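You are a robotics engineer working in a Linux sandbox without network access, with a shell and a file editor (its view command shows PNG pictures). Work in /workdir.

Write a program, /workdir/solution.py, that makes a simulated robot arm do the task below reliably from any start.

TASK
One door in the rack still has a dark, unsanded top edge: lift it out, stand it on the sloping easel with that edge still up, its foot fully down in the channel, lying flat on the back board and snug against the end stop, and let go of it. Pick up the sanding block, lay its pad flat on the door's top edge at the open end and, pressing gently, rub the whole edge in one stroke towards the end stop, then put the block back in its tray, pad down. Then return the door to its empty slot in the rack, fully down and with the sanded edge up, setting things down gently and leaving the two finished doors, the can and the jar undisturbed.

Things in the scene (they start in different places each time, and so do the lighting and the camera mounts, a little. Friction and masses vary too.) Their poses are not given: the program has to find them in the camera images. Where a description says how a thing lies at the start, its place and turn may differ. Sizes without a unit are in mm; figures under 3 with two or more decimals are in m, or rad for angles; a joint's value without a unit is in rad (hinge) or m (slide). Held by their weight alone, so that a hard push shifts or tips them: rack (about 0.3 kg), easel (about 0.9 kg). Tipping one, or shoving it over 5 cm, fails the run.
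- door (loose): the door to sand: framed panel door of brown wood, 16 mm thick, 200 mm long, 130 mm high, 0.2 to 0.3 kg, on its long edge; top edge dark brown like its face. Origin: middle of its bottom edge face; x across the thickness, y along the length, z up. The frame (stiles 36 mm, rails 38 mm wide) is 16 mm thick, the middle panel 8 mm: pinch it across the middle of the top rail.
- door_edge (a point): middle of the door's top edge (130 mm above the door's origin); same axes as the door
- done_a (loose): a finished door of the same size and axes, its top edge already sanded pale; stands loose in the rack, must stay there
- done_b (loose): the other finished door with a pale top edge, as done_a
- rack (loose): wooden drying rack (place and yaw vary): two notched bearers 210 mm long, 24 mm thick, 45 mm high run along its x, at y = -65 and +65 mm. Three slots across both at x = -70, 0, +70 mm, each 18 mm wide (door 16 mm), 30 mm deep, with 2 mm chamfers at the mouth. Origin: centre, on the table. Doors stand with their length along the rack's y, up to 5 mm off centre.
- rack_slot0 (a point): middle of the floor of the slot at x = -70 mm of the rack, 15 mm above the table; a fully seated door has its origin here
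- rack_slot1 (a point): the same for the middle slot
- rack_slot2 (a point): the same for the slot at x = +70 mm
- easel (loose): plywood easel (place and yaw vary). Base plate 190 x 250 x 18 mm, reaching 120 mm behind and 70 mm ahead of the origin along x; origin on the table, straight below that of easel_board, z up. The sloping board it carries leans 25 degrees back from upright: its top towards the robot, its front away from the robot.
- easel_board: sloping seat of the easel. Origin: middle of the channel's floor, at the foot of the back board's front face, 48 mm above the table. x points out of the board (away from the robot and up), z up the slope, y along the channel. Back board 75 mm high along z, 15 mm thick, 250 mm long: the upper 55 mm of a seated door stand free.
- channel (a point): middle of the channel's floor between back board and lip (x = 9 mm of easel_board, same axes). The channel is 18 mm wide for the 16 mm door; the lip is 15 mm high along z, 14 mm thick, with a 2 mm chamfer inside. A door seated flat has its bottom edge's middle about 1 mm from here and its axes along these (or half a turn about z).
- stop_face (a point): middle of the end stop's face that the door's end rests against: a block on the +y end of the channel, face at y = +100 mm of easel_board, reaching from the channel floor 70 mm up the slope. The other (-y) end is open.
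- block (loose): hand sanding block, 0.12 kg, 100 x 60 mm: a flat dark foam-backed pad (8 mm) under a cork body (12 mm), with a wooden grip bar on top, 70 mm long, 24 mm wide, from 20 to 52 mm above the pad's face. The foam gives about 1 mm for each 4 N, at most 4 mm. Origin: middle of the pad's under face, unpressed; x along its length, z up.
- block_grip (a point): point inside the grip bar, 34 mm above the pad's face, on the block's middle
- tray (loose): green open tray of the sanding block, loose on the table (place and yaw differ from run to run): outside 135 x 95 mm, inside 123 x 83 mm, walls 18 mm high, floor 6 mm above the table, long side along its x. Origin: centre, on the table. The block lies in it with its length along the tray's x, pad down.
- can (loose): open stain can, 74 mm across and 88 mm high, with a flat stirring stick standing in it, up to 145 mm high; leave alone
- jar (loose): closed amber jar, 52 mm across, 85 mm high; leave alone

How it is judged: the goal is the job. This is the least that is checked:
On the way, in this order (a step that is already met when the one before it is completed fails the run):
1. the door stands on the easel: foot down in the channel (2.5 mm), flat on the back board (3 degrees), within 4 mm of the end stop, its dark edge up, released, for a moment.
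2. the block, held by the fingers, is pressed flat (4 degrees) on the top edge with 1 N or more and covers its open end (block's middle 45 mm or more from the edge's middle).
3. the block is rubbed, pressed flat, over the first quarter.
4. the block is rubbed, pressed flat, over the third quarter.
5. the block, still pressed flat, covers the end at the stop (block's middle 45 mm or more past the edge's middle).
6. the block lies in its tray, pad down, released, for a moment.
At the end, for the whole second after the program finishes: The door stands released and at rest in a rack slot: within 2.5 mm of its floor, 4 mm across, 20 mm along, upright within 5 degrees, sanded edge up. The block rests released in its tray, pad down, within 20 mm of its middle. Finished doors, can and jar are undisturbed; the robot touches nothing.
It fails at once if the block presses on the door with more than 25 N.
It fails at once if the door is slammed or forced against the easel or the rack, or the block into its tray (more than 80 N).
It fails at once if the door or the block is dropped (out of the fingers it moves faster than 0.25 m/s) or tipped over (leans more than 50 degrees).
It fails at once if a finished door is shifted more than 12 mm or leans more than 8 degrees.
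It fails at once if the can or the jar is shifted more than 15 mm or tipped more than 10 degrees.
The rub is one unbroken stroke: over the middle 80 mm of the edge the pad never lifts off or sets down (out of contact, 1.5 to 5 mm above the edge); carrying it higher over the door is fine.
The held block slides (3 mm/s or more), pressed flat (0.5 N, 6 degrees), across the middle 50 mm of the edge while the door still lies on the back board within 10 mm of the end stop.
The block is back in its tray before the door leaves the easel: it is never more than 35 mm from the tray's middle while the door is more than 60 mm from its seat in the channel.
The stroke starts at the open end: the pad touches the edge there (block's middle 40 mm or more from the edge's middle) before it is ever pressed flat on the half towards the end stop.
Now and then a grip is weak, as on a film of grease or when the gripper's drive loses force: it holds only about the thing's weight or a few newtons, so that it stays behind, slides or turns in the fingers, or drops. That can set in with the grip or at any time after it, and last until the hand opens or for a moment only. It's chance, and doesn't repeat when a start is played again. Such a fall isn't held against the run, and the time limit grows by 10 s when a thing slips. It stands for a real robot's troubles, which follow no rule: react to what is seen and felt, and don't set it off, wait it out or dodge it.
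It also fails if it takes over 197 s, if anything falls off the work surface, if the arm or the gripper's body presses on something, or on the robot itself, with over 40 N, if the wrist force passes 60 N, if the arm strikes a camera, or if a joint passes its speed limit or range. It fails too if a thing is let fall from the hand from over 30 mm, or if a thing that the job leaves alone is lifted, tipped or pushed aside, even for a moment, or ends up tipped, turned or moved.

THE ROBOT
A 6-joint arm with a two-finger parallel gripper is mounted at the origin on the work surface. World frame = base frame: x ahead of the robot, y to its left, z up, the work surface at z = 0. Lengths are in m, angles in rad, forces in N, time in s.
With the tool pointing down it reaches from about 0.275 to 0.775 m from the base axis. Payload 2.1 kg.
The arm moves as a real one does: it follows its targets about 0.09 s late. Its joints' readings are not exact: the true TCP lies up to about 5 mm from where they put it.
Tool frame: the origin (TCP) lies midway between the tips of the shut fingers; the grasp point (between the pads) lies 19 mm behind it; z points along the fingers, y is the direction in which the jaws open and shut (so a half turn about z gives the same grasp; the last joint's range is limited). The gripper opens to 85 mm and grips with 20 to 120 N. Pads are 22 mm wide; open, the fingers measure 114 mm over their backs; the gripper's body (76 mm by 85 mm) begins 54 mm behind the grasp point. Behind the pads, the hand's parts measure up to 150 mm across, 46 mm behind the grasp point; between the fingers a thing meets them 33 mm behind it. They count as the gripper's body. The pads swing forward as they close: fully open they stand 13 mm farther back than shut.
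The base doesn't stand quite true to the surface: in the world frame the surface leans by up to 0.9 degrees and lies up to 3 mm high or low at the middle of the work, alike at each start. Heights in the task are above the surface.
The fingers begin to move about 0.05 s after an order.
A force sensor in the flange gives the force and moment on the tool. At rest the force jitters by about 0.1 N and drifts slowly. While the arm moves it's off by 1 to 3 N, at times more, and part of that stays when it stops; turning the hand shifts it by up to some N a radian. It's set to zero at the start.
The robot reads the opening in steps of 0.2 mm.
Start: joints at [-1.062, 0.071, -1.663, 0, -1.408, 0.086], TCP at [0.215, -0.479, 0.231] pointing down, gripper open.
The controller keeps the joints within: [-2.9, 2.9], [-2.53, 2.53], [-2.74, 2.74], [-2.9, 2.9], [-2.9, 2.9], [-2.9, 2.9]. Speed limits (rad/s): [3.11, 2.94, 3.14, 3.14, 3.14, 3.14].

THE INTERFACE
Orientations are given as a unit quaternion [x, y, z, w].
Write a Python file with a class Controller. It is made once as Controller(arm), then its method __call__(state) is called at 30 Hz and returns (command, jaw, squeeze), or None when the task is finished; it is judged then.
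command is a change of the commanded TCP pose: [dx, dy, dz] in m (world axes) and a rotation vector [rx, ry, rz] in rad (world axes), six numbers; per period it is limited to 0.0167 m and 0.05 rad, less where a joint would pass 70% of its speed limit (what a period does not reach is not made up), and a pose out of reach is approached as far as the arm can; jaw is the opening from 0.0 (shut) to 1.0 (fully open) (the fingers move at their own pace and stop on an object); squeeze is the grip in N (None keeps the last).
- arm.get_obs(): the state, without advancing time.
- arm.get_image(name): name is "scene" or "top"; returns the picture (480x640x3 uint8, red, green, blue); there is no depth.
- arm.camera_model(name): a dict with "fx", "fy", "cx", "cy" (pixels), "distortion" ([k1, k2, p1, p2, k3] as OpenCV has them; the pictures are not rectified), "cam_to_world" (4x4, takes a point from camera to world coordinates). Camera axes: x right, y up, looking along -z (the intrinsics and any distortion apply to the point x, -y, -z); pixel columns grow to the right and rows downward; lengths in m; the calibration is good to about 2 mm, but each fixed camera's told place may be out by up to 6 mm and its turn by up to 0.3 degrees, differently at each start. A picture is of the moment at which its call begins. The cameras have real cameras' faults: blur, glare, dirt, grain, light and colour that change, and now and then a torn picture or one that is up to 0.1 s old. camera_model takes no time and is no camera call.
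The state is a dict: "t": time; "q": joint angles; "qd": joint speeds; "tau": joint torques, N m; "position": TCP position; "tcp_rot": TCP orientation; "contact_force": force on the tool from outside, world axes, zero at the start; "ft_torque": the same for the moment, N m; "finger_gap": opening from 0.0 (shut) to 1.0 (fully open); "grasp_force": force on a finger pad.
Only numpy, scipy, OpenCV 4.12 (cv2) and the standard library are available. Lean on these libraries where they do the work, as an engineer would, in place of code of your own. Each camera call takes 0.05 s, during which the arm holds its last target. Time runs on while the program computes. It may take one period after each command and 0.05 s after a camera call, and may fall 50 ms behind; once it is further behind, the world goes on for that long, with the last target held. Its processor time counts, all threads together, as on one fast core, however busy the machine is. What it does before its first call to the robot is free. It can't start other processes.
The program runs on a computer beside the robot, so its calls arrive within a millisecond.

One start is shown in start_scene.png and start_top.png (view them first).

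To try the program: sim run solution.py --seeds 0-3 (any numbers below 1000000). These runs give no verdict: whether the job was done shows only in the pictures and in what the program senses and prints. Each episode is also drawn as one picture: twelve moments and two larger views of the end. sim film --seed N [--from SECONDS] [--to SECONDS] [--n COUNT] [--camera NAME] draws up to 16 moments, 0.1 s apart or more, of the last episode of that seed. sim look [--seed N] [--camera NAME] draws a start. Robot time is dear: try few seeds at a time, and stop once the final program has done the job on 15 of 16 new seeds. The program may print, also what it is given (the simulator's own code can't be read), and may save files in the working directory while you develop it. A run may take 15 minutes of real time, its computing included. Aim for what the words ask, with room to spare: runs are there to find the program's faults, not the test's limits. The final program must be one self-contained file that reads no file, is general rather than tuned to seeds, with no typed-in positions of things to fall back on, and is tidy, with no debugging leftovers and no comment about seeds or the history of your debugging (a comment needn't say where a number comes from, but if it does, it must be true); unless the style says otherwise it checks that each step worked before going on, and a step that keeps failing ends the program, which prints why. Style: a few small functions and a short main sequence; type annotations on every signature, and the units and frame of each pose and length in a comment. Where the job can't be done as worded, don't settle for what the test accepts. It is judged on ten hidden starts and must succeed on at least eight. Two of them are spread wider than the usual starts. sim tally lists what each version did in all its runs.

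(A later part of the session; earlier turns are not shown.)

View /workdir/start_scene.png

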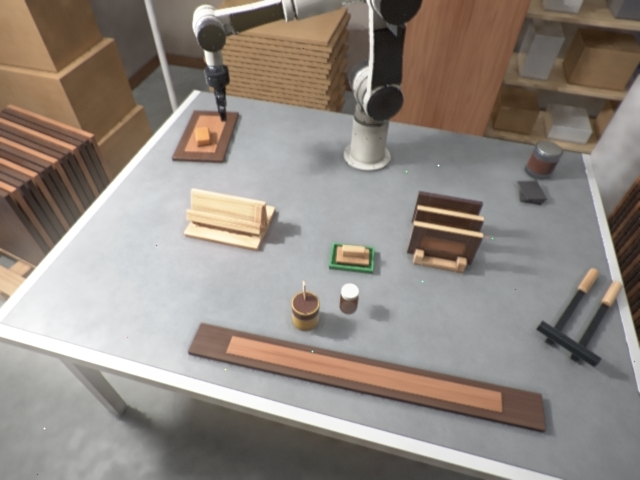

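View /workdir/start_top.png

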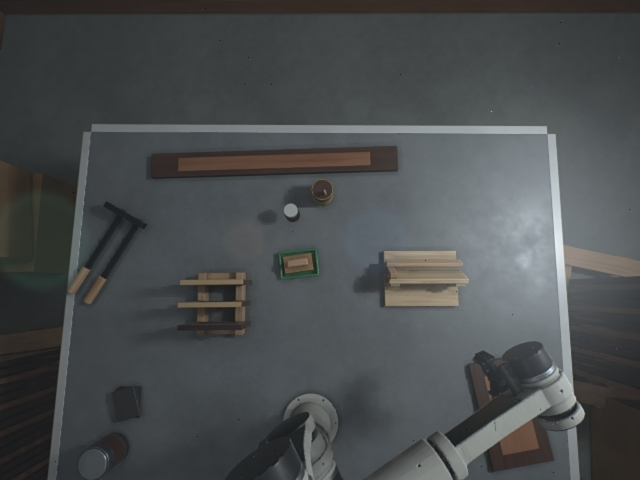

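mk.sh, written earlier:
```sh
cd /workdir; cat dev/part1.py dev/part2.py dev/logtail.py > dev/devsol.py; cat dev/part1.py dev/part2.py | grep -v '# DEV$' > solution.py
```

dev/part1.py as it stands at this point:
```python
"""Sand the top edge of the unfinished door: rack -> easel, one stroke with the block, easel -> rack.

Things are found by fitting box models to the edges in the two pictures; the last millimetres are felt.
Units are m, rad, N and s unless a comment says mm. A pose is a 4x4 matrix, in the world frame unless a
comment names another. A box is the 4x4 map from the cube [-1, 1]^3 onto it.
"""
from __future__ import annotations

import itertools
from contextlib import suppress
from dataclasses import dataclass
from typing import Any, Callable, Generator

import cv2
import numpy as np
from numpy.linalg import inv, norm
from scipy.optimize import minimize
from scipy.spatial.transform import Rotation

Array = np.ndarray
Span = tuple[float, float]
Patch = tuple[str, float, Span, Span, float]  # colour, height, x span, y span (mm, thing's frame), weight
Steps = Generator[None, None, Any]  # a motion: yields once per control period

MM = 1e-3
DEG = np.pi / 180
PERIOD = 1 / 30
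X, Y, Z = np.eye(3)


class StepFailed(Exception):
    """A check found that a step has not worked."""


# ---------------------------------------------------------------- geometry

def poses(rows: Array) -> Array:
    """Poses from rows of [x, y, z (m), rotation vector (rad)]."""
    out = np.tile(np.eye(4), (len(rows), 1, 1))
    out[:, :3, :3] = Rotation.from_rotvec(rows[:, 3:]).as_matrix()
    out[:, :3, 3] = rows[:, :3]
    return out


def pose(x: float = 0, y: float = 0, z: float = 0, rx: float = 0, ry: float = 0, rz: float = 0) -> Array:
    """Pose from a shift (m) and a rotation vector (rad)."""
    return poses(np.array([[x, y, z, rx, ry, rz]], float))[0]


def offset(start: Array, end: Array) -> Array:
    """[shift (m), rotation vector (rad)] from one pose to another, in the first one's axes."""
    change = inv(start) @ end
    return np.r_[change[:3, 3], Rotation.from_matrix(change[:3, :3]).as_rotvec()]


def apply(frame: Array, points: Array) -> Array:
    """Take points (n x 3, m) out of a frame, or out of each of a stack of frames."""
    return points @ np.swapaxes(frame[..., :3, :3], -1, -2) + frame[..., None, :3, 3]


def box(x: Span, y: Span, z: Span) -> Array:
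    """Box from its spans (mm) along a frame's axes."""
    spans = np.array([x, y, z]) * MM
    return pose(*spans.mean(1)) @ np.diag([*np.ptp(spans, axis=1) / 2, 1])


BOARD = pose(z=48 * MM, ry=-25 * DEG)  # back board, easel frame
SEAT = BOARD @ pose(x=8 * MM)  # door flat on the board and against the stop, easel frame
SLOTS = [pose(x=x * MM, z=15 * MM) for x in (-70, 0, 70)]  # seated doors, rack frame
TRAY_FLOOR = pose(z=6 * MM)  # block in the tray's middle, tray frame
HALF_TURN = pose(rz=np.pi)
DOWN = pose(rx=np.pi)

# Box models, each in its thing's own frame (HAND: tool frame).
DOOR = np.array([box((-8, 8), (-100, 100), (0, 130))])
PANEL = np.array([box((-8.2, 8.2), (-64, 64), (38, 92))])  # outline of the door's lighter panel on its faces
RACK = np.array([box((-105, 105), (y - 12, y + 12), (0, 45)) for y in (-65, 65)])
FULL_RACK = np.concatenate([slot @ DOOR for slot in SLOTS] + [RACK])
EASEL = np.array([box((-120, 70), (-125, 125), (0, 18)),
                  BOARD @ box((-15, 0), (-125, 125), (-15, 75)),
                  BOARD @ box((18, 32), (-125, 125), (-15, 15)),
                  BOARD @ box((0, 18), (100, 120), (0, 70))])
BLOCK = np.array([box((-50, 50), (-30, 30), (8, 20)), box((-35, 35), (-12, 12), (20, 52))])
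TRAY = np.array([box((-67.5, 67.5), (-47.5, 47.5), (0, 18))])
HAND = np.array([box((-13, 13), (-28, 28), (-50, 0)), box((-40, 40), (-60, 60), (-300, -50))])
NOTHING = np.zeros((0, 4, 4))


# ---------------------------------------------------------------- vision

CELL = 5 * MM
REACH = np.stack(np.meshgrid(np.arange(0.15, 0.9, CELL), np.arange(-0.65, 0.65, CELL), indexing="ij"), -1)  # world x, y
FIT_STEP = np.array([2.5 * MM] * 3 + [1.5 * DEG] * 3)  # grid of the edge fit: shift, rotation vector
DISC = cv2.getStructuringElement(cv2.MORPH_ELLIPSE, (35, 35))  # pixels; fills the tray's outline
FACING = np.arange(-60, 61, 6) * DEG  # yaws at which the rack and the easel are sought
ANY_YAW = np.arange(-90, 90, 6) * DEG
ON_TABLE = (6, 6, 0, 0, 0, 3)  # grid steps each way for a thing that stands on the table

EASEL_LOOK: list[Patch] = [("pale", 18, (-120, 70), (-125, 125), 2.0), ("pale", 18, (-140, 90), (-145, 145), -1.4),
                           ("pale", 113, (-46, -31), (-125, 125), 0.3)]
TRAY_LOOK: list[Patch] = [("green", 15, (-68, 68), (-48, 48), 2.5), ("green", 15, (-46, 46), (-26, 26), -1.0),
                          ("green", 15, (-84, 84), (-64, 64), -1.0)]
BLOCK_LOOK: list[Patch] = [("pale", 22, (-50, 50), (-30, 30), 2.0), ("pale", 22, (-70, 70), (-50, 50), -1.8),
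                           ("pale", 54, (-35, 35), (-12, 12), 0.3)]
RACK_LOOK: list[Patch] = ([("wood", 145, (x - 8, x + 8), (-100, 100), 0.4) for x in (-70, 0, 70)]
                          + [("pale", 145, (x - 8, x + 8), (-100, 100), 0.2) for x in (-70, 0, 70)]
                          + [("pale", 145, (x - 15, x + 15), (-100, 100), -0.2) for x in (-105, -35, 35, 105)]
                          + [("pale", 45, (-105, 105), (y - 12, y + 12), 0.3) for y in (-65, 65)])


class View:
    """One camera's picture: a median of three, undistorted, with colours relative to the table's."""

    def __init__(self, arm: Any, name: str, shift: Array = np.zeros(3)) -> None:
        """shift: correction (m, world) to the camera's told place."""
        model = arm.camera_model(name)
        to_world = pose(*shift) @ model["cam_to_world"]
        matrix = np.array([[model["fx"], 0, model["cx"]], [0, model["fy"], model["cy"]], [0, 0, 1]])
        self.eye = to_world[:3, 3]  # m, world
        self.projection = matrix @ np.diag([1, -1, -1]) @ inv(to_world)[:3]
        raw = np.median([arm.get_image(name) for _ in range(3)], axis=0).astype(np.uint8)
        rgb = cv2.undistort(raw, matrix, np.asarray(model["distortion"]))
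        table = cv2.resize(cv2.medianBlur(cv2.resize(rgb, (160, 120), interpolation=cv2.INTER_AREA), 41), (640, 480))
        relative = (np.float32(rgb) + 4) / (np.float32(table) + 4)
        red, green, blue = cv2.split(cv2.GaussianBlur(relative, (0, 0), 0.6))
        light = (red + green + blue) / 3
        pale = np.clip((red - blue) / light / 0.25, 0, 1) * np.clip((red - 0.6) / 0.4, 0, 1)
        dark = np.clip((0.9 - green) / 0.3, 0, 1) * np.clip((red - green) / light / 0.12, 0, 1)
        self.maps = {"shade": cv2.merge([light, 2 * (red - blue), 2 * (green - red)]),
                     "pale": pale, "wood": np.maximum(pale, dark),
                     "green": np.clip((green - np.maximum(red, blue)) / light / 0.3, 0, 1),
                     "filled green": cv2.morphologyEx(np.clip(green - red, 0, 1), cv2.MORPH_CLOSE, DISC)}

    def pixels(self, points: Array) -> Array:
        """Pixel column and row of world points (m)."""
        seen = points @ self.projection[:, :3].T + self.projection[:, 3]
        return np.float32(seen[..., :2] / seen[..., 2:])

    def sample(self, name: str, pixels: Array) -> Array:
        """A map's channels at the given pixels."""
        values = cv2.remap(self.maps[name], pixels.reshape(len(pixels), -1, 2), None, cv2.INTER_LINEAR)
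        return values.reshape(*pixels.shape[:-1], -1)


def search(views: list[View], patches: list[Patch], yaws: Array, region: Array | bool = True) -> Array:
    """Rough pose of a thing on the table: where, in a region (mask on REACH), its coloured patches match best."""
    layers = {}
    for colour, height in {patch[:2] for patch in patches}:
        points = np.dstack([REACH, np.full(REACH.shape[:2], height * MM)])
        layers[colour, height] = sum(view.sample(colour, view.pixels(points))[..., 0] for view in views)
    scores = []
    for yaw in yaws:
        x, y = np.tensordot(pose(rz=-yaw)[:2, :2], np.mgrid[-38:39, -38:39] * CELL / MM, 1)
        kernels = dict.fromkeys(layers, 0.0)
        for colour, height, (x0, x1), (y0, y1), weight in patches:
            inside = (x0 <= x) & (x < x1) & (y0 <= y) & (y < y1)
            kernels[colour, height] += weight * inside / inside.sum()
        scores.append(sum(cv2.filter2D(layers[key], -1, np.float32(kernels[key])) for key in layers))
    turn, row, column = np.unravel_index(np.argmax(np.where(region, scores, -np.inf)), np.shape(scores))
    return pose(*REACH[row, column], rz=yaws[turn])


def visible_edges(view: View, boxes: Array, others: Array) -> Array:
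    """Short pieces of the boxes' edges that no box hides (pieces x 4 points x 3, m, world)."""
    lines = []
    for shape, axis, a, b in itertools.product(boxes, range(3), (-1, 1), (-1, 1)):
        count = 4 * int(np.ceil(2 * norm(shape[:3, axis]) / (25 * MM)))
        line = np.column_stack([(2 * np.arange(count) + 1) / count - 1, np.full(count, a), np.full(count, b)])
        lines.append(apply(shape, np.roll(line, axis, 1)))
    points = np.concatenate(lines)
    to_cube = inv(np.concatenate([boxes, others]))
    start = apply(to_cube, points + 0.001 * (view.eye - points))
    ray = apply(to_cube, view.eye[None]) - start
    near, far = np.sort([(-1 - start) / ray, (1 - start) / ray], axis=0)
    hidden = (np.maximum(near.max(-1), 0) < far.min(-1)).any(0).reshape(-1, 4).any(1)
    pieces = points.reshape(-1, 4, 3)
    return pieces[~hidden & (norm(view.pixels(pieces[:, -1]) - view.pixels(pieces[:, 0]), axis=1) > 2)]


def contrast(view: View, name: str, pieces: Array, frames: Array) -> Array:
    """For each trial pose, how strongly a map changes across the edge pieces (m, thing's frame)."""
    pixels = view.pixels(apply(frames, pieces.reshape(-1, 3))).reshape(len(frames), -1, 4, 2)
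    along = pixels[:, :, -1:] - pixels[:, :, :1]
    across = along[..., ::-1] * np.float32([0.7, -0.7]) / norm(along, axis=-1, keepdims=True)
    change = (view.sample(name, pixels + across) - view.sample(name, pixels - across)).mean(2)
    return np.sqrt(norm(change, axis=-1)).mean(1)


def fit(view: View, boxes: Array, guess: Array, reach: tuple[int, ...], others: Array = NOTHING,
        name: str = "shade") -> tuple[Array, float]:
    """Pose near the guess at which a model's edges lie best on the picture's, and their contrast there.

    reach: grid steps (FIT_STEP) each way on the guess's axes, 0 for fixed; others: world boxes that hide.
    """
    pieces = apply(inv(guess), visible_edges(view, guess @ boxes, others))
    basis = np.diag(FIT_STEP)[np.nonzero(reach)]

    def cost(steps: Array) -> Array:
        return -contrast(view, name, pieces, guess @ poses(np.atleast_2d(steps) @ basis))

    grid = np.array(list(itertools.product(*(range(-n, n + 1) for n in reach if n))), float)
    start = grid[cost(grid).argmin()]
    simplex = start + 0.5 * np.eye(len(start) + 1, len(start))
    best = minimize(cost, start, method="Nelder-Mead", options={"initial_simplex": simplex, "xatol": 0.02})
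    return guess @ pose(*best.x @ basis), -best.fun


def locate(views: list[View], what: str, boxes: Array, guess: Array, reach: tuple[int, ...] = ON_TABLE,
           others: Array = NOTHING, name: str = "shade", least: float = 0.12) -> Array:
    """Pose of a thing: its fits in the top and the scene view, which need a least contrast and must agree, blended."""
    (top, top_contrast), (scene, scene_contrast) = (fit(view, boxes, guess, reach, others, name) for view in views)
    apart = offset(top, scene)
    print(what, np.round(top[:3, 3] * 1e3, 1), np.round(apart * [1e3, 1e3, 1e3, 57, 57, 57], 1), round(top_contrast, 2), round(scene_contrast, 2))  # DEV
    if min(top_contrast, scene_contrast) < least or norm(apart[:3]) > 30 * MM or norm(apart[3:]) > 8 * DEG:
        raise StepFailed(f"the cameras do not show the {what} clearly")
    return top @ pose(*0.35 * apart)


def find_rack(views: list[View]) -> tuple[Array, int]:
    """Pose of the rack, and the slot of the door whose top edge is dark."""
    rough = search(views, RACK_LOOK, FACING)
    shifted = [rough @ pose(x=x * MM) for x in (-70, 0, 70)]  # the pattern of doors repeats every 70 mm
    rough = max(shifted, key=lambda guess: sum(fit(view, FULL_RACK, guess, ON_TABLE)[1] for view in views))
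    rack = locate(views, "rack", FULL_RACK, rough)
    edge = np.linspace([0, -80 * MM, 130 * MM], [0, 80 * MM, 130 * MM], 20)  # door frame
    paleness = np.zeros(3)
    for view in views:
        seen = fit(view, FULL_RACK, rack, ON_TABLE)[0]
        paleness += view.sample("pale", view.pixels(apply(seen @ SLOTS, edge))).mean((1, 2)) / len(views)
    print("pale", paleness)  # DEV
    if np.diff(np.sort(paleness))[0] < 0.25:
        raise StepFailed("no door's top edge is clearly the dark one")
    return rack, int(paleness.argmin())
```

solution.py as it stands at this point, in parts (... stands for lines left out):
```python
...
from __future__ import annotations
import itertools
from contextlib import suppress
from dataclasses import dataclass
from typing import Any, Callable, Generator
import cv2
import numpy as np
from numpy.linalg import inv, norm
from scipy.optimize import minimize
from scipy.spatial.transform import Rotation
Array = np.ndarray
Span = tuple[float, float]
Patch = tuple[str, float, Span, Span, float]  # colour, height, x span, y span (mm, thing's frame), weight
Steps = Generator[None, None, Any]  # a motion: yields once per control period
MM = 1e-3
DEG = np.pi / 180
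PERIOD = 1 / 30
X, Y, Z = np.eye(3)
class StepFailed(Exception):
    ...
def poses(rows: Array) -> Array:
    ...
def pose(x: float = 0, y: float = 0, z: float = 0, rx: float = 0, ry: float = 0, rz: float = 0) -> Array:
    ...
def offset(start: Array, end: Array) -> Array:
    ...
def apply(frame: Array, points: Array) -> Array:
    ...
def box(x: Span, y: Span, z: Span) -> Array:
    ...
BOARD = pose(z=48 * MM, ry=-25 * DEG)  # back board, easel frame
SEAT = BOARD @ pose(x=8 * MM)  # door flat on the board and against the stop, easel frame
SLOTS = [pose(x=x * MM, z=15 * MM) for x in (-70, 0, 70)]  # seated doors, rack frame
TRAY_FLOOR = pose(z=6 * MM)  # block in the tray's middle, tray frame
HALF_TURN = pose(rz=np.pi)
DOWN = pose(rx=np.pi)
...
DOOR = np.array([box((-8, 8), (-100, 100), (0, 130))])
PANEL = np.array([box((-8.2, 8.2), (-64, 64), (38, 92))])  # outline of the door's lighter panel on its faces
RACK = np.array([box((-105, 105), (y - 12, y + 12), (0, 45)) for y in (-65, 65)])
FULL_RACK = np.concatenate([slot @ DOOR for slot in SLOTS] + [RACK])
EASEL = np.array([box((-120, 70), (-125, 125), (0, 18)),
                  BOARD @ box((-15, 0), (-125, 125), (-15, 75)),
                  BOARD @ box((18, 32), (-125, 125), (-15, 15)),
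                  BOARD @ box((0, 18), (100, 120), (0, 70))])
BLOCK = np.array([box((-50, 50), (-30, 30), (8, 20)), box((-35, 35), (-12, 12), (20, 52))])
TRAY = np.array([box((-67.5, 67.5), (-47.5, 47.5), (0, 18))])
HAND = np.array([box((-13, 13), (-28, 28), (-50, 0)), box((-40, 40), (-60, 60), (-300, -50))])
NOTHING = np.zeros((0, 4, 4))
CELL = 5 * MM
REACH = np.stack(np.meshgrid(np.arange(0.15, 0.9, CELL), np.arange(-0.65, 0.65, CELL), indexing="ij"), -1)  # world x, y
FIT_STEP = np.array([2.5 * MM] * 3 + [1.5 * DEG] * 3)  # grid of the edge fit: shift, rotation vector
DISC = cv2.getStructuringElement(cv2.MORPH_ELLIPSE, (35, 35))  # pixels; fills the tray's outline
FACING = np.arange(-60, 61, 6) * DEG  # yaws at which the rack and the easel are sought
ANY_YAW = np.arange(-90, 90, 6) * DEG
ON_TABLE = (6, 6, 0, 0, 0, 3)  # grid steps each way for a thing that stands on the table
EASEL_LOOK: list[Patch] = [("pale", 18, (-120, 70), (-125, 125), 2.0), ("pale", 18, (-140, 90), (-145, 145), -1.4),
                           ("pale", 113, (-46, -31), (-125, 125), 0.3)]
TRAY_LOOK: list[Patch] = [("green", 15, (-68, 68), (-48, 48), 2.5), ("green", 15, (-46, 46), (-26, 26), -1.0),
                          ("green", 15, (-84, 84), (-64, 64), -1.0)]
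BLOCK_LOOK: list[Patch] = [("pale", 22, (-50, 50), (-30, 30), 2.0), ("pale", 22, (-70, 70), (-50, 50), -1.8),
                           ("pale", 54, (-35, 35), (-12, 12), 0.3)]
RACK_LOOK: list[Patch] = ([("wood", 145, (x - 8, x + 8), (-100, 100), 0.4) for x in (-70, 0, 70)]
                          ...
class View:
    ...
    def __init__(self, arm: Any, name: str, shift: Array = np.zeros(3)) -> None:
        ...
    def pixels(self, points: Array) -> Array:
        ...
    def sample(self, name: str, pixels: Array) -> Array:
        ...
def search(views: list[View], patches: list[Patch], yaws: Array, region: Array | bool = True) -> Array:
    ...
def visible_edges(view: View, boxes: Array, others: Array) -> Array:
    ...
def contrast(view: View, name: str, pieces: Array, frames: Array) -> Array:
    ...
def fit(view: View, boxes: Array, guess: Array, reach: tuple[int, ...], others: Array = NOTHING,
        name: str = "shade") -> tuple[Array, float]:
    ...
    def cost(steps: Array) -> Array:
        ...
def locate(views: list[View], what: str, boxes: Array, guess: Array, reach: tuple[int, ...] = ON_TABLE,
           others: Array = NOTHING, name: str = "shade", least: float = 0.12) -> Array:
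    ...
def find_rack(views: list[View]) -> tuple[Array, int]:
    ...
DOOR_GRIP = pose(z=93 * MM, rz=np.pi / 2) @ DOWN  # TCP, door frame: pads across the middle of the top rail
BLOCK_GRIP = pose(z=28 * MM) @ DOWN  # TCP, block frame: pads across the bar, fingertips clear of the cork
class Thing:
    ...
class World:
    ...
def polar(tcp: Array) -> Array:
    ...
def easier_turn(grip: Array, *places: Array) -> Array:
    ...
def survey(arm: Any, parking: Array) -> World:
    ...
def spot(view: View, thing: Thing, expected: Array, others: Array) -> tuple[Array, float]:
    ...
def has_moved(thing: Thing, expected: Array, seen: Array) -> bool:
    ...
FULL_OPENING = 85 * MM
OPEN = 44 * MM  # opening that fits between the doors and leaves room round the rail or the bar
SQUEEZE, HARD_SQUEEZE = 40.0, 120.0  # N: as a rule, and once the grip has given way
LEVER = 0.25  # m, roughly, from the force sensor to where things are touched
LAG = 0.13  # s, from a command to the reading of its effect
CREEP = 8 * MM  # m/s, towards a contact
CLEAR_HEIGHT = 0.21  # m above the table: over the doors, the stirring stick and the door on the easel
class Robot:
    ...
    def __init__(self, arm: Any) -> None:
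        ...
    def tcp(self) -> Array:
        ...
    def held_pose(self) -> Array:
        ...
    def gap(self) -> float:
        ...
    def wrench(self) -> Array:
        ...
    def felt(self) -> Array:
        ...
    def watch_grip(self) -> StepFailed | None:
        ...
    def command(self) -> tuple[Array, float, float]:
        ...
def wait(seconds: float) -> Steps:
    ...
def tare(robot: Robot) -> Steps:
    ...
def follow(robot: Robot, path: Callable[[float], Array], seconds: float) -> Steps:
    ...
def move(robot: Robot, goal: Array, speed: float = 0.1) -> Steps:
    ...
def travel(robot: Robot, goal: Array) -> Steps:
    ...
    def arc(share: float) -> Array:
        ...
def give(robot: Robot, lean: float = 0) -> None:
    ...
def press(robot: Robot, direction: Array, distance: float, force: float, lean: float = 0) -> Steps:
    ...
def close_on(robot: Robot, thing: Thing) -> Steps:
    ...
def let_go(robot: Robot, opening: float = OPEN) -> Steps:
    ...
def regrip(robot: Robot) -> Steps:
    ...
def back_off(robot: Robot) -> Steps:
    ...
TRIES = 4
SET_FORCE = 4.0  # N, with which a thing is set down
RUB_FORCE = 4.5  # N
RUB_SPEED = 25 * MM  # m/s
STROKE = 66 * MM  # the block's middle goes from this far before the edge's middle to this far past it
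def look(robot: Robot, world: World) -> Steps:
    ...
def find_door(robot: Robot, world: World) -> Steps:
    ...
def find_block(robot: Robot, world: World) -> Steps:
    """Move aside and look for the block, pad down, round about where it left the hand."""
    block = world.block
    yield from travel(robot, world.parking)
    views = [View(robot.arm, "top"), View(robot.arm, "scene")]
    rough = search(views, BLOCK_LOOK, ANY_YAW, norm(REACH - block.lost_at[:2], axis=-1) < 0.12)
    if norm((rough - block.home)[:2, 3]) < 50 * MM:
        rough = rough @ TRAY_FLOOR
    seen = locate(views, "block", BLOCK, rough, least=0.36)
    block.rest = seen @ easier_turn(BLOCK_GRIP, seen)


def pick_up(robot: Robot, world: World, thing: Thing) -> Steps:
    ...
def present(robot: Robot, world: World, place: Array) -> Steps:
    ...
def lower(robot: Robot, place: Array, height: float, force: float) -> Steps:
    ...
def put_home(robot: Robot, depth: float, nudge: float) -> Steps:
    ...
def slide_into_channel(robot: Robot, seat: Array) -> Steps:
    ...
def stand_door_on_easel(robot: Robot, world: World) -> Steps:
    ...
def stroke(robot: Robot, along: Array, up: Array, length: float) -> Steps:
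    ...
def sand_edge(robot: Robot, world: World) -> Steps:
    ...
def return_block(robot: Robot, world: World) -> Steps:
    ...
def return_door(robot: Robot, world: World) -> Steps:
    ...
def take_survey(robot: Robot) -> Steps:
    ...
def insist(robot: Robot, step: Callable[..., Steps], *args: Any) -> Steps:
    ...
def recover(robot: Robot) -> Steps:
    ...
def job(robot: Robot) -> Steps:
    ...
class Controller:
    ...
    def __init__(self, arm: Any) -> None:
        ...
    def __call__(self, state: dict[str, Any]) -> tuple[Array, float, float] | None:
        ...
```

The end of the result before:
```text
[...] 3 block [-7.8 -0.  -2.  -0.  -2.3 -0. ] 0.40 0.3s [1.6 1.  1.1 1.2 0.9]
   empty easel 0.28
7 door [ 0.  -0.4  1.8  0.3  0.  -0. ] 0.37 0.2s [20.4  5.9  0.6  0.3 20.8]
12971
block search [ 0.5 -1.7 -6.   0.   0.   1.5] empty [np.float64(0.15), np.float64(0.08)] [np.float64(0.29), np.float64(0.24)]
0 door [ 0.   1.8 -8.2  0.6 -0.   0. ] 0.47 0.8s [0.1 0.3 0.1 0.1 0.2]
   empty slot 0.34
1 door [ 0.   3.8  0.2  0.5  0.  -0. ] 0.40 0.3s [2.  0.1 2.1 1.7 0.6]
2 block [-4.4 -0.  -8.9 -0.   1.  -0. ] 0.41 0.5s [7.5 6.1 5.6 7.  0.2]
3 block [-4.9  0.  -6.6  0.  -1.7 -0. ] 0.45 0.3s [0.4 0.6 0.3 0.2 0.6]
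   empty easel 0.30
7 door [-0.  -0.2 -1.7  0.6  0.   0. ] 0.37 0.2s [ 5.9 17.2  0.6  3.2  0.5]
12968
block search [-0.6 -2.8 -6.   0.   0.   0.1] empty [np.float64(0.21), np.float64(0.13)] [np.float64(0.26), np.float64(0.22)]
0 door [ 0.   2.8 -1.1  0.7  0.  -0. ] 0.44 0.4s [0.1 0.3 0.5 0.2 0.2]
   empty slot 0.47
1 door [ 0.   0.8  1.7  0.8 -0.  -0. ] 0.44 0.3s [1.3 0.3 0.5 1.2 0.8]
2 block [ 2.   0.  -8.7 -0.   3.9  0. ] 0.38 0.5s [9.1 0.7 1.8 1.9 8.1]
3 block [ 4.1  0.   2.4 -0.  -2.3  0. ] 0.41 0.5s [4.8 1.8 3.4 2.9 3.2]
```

```bash
cd /workdir; python3 - <<'E'
p='/workdir/dev/part2.py'; s=open(p).read()
old=s[s.index("    rough = search(views, BLOCK_LOOK"):s.index("    block.rest = seen @ easier")]
s=s.replace(old,'''    region = (norm(REACH - block.lost_at[:2], axis=-1) < 0.12) & (norm(REACH - world.easel[:2, 3], axis=-1) > 0.16)
    rough = likeliest(views, BLOCK, [block.home, search(views, BLOCK_LOOK, ANY_YAW, region)])
    if norm((rough - block.home)[:2, 3]) < 50 * MM:
        rough[2, 3] = block.home[2, 3]
    seen = locate(views, "block", BLOCK, rough, least=0.36)
''')
open(p,'w').write(s)
p='/workdir/dev/part1.py'; s=open(p).read()
s=s.replace('''    best = minimize(cost, start, method="Nelder-Mead", options={"initial_simplex": simplex, "xatol": 0.02})''','''    best = minimize(cost, start, method="Nelder-Mead", bounds=[(-n - 1.5, n + 1.5) for n in reach if n],
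                    options={"initial_simplex": simplex, "xatol": 0.02})''')
s=s.replace('''    rough = max(shifted, key=lambda guess: sum(fit(view, FULL_RACK, guess, ON_TABLE)[1] for view in views))
    rack = locate(views, "rack", FULL_RACK, rough)''','''    rack = locate(views, "rack", FULL_RACK, likeliest(views, FULL_RACK, shifted))''')
s=s.replace('''def find_rack(''','''def likeliest(views: list[View], boxes: Array, guesses: list[Array]) -> Array:
    """Of several rough poses on the table, the one near which a model's edges show best."""
    return max(guesses, key=lambda guess: sum(fit(view, boxes, guess, ON_TABLE)[1] for view in views))


def find_rack(''')
open(p,'w').write(s)
E
sh dev/mk.sh; time sim run dev/devsol.py --seeds 3-6
```

```text
seed 3: ran (98.13 s, 3.08 s of it while the program computed)
  peaks (forces smoothed over 0.04 s; joint_speed as a share of its limit): {'wrist_N': 5.92, 'joint_speed': 0.38}
  printed:
    log 20605_42729
    rack [427.1 324.9   0. ] [5.7 1.8 0.  0.  0.  0.1] 0.59 0.5
    pale [1.  1.  0.1]
    door [496.9 327.8  15. ] [ 3.9  1.9  0.   0.   0.  -0. ] 0.47 0.41
    easel [ 661.  -201.3    0. ] [2.5 5.  0.  0.  0.  0.3] 0.52 0.44
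    tray [543.3  53.1   0. ] [2.1 4.1 0.  0.  0.  0.2] 0.34 0.27
    block [542.8  57.4   6. ] [4.9 4.6 0.  0.  0.  0.9] 0.69 0.51
    centring [-0. -0. -0.  0.  0. -0.]
      spot door [ 0.   2.6 -2.5  0.2 -0.  -0. ] 0.44 0.44
    floor [  0.  -22.1   4.    0.   -0.    0.1]
    seat [-0.3 -0.3  5.6  0.  -0.  -0. ]
      spot door [ 0.   2.2  0.8  0.1 -0.  -0. ] 0.38 0.38
    centring [-0.   0.3  0.   0.   0.   0. ]
      spot block [-1.5 -0.  -5.8 -0.  -2.9  0. ] 0.42 0.43
    down [ 0.2  0.2 -2.7  0.  -0.   0. ]
      spot block [-0.1 -0.   2.1 -0.   0.2 -0. ] 0.45 0.45
    down [ 0.2 -0.2  0.2 -0.  -0.   0. ]
    tray [ 2.1 -3.1  0.  -0.   0.   0.9] 0.51
    centring [-0.4 -0.   0.  -0.  -0.   0. ]
      spot door [-0.   1.6 -6.4  0.5  0.   0. ] 0.36 0.36
    down [ 0.1 -0.2  2.7  0.  -0.   0. ]
      spot door [ 0.  -0.   1.5  0.1 -0.  -0. ] 0.33 0.33
    Done.
seed 4: ran (98.92 s, 2.6 s of it while the program computed)
  peaks (forces smoothed over 0.04 s; joint_speed as a share of its limit): {'wrist_N': 5.58, 'joint_speed': 0.38}
  printed:
    log 20604_40390
    rack [527.6 201.7   0. ] [-2.2  1.2  0.   0.   0.   0.3] 0.56 0.53
    pale [0.1 1.  1. ]
    door [457.3 213.4  15. ] [0.7 0.9 0.  0.  0.  0. ] 0.43 0.48
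    easel [ 517.9 -311.4    0. ] [ 1.8 -0.6  0.   0.   0.   0.4] 0.51 0.35
    tray [590.3 -73.6   0. ] [-0.4 -1.6  0.   0.   0.   0.3] 0.3 0.23
    block [586.1 -72.7   6. ] [ 1.   0.9  0.   0.   0.  -0.3] 0.66 0.49
    centring [ 4.7 -0.   0.   0.   0.  -0.1]
      spot door [ 0.   2.7  2.4  0.6 -0.  -0. ] 0.45 0.45
    floor [  5.7 -22.1   0.8   0.   -0.   -0. ]
    seat [ 5.3 -0.2  0.8  0.  -0.  -0.1]
      spot door [ 0.   1.4  1.6  0.4 -0.  -0. ] 0.44 0.44
    centring [-0.  -0.1 -0.  -0.  -0.  -0. ]
      spot block [ 3.5  0.  -7.6  0.   2.1 -0. ] 0.38 0.38
    down [ 0.2  0.3 -1.7 -0.  -0.   0. ]
      spot block [-0.4  0.   8.7  0.  -3.6 -0. ] 0.4 0.4
    down [ 0.1 -0.1  0.2 -0.  -0.   0. ]
    tray [ 0.6 -0.9  0.   0.   0.   0.2] 0.49
    centring [-0.4 -0.   0.  -0.  -0.  -0. ]
      spot door [-0.  -1.1  4.8 -0.4 -0.   0. ] 0.45 0.45
    down [ 0.2 -0.2  1.1  0.  -0.   0. ]
      spot door [-0.   2.4  5.3  1.5 -0.   0. ] 0.43 0.43
    Done.
seed 5: ran (96.12 s, 2.61 s of it while the program computed)
  peaks (forces smoothed over 0.04 s; joint_speed as a share of its limit): {'wrist_N': 8.52, 'joint_speed': 0.28}
  printed:
    log 20607_41285
    rack [445.8 340.3   0. ] [ 0.9 -4.   0.   0.   0.   0. ] 0.55 0.51
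    pale [1.  1.  0.1]
    door [514.7 332.7  15. ] [ 0.1 -2.8  0.   0.   0.  -0. ] 0.4 0.47
    easel [ 523.7 -394.     0. ] [ 2.9 -4.6  0.   0.   0.   0.5] 0.55 0.4
    tray [545.6 -65.    0. ] [ 5.4 -4.6  0.   0.   0.  -0.2] 0.32 0.24
    block [544.8 -60.    6. ] [4.5 2.8 0.  0.  0.  0.2] 0.65 0.5
    centring [ 0.6 -0.   0.  -0.   0.  -0.1]
      spot door [-0.   4.  -2.8  0.8  0.  -0. ] 0.51 0.51
    floor [  1.9 -22.1   2.9  -0.   -0.    0. ]
    seat [ 2.1 -3.   2.6 -0.   0.   0.1]
      spot door [ 0.   1.2 -0.9  0.1  0.   0. ] 0.43 0.43
    centring [ 0.   0.3  0.  -0.  -0.   0. ]
      spot block [-5.9  0.  -7.1 -0.   1.8  0. ] 0.4 0.4
    down [ 0.3  0.3 -1.4  0.  -0.1 -0. ]
      spot block [ 5.5  0.   4.8  0.  -3.7  0. ] 0.41 0.41
    down [ 0.2  0.1 -0.  -0.  -0.   0. ]
    tray [-0.5 -0.1  0.  -0.   0.   0.2] 0.51
    centring [-0.3  0.   0.  -0.  -0.  -0. ]
      spot door [ 0.   2.8 -0.9 -0.3  0.   0. ] 0.41 0.41
    down [ 0.4 -0.2  1.  -0.  -0.   0. ]
      spot door [-0.   1.7  4.2  0.9  0.   0. ] 0.41 0.41
    Done.
seed 6: ran (95.15 s, 2.77 s of it while the program computed)
  peaks (forces smoothed over 0.04 s; joint_speed as a share of its limit): {'wrist_N': 14.51, 'joint_speed': 0.3}
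  printed:
    log 20609_44001
    rack [608.5 223.3   0. ] [ 7.4  2.6  0.   0.   0.  -0.5] 0.55 0.47
    pale [1.  1.  0.1]
    door [678.2 222.8  15. ] [6.5 2.1 0.  0.  0.  0. ] 0.46 0.41
    easel [ 516.2 -349.9    0. ] [7.8 2.8 0.  0.  0.  0.2] 0.5 0.37
    tray [ 645.2 -113.6    0. ] [ 1.9  1.2  0.   0.   0.  -2.1] 0.36 0.24
    block [ 648.3 -118.1    6. ] [ 1.7  8.5  0.   0.   0.  -0.2] 0.66 0.49
    centring [ 0.9 -0.   0.  -0.  -0.  -0.1]
      spot door [ 0.  -0.7 -0.3  0.3  0.  -0. ] 0.48 0.48
    floor [ -0.3 -22.2   1.6  -0.   -0.   -0.1]
    seat [-0.4  0.4  1.3 -0.1 -0.1 -0.2]
      spot door [ 0.   3.4  2.3  0.5 -0.  -0. ] 0.44 0.44
    centring [-0.  -0.1 -0.   0.   0.   0. ]
      spot block [ 0.4  0.  -0.5  0.   0.4  0. ] 0.46 0.46
    down [ 0.3  0.4 -0.8  0.  -0.1  0. ]
      spot block [ 0.1  0.   1.2 -0.  -0.2  0. ] 0.46 0.46
    down [ 0.2 -0.1 -0.1  0.  -0.1  0. ]
    tray [0.2 2.  0.  0.  0.  0.3] 0.48
    centring [-0.3  0.  -0.  -0.  -0.  -0. ]
      spot door [ 0.   0.7  0.8  0.2  0.  -0. ] 0.37 0.37
    down [ 0.7 -0.3  0.6 -0.  -0.  -0.1]
      spot door [ 0.   0.1  5.2  0.1  0.  -0. ] 0.39 0.39
    Done.
seed 3 drawn, picture: /workdir/pics/film_27_3.png
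seed 4 drawn, picture: /workdir/pics/film_27_4.png
seed 5 drawn, picture: /workdir/pics/film_27_5.png
seed 6 drawn, picture: /workdir/pics/film_27_6.png
4 run

real	3m39.477s
user	0m0.066s
sys	0m0.012s
```

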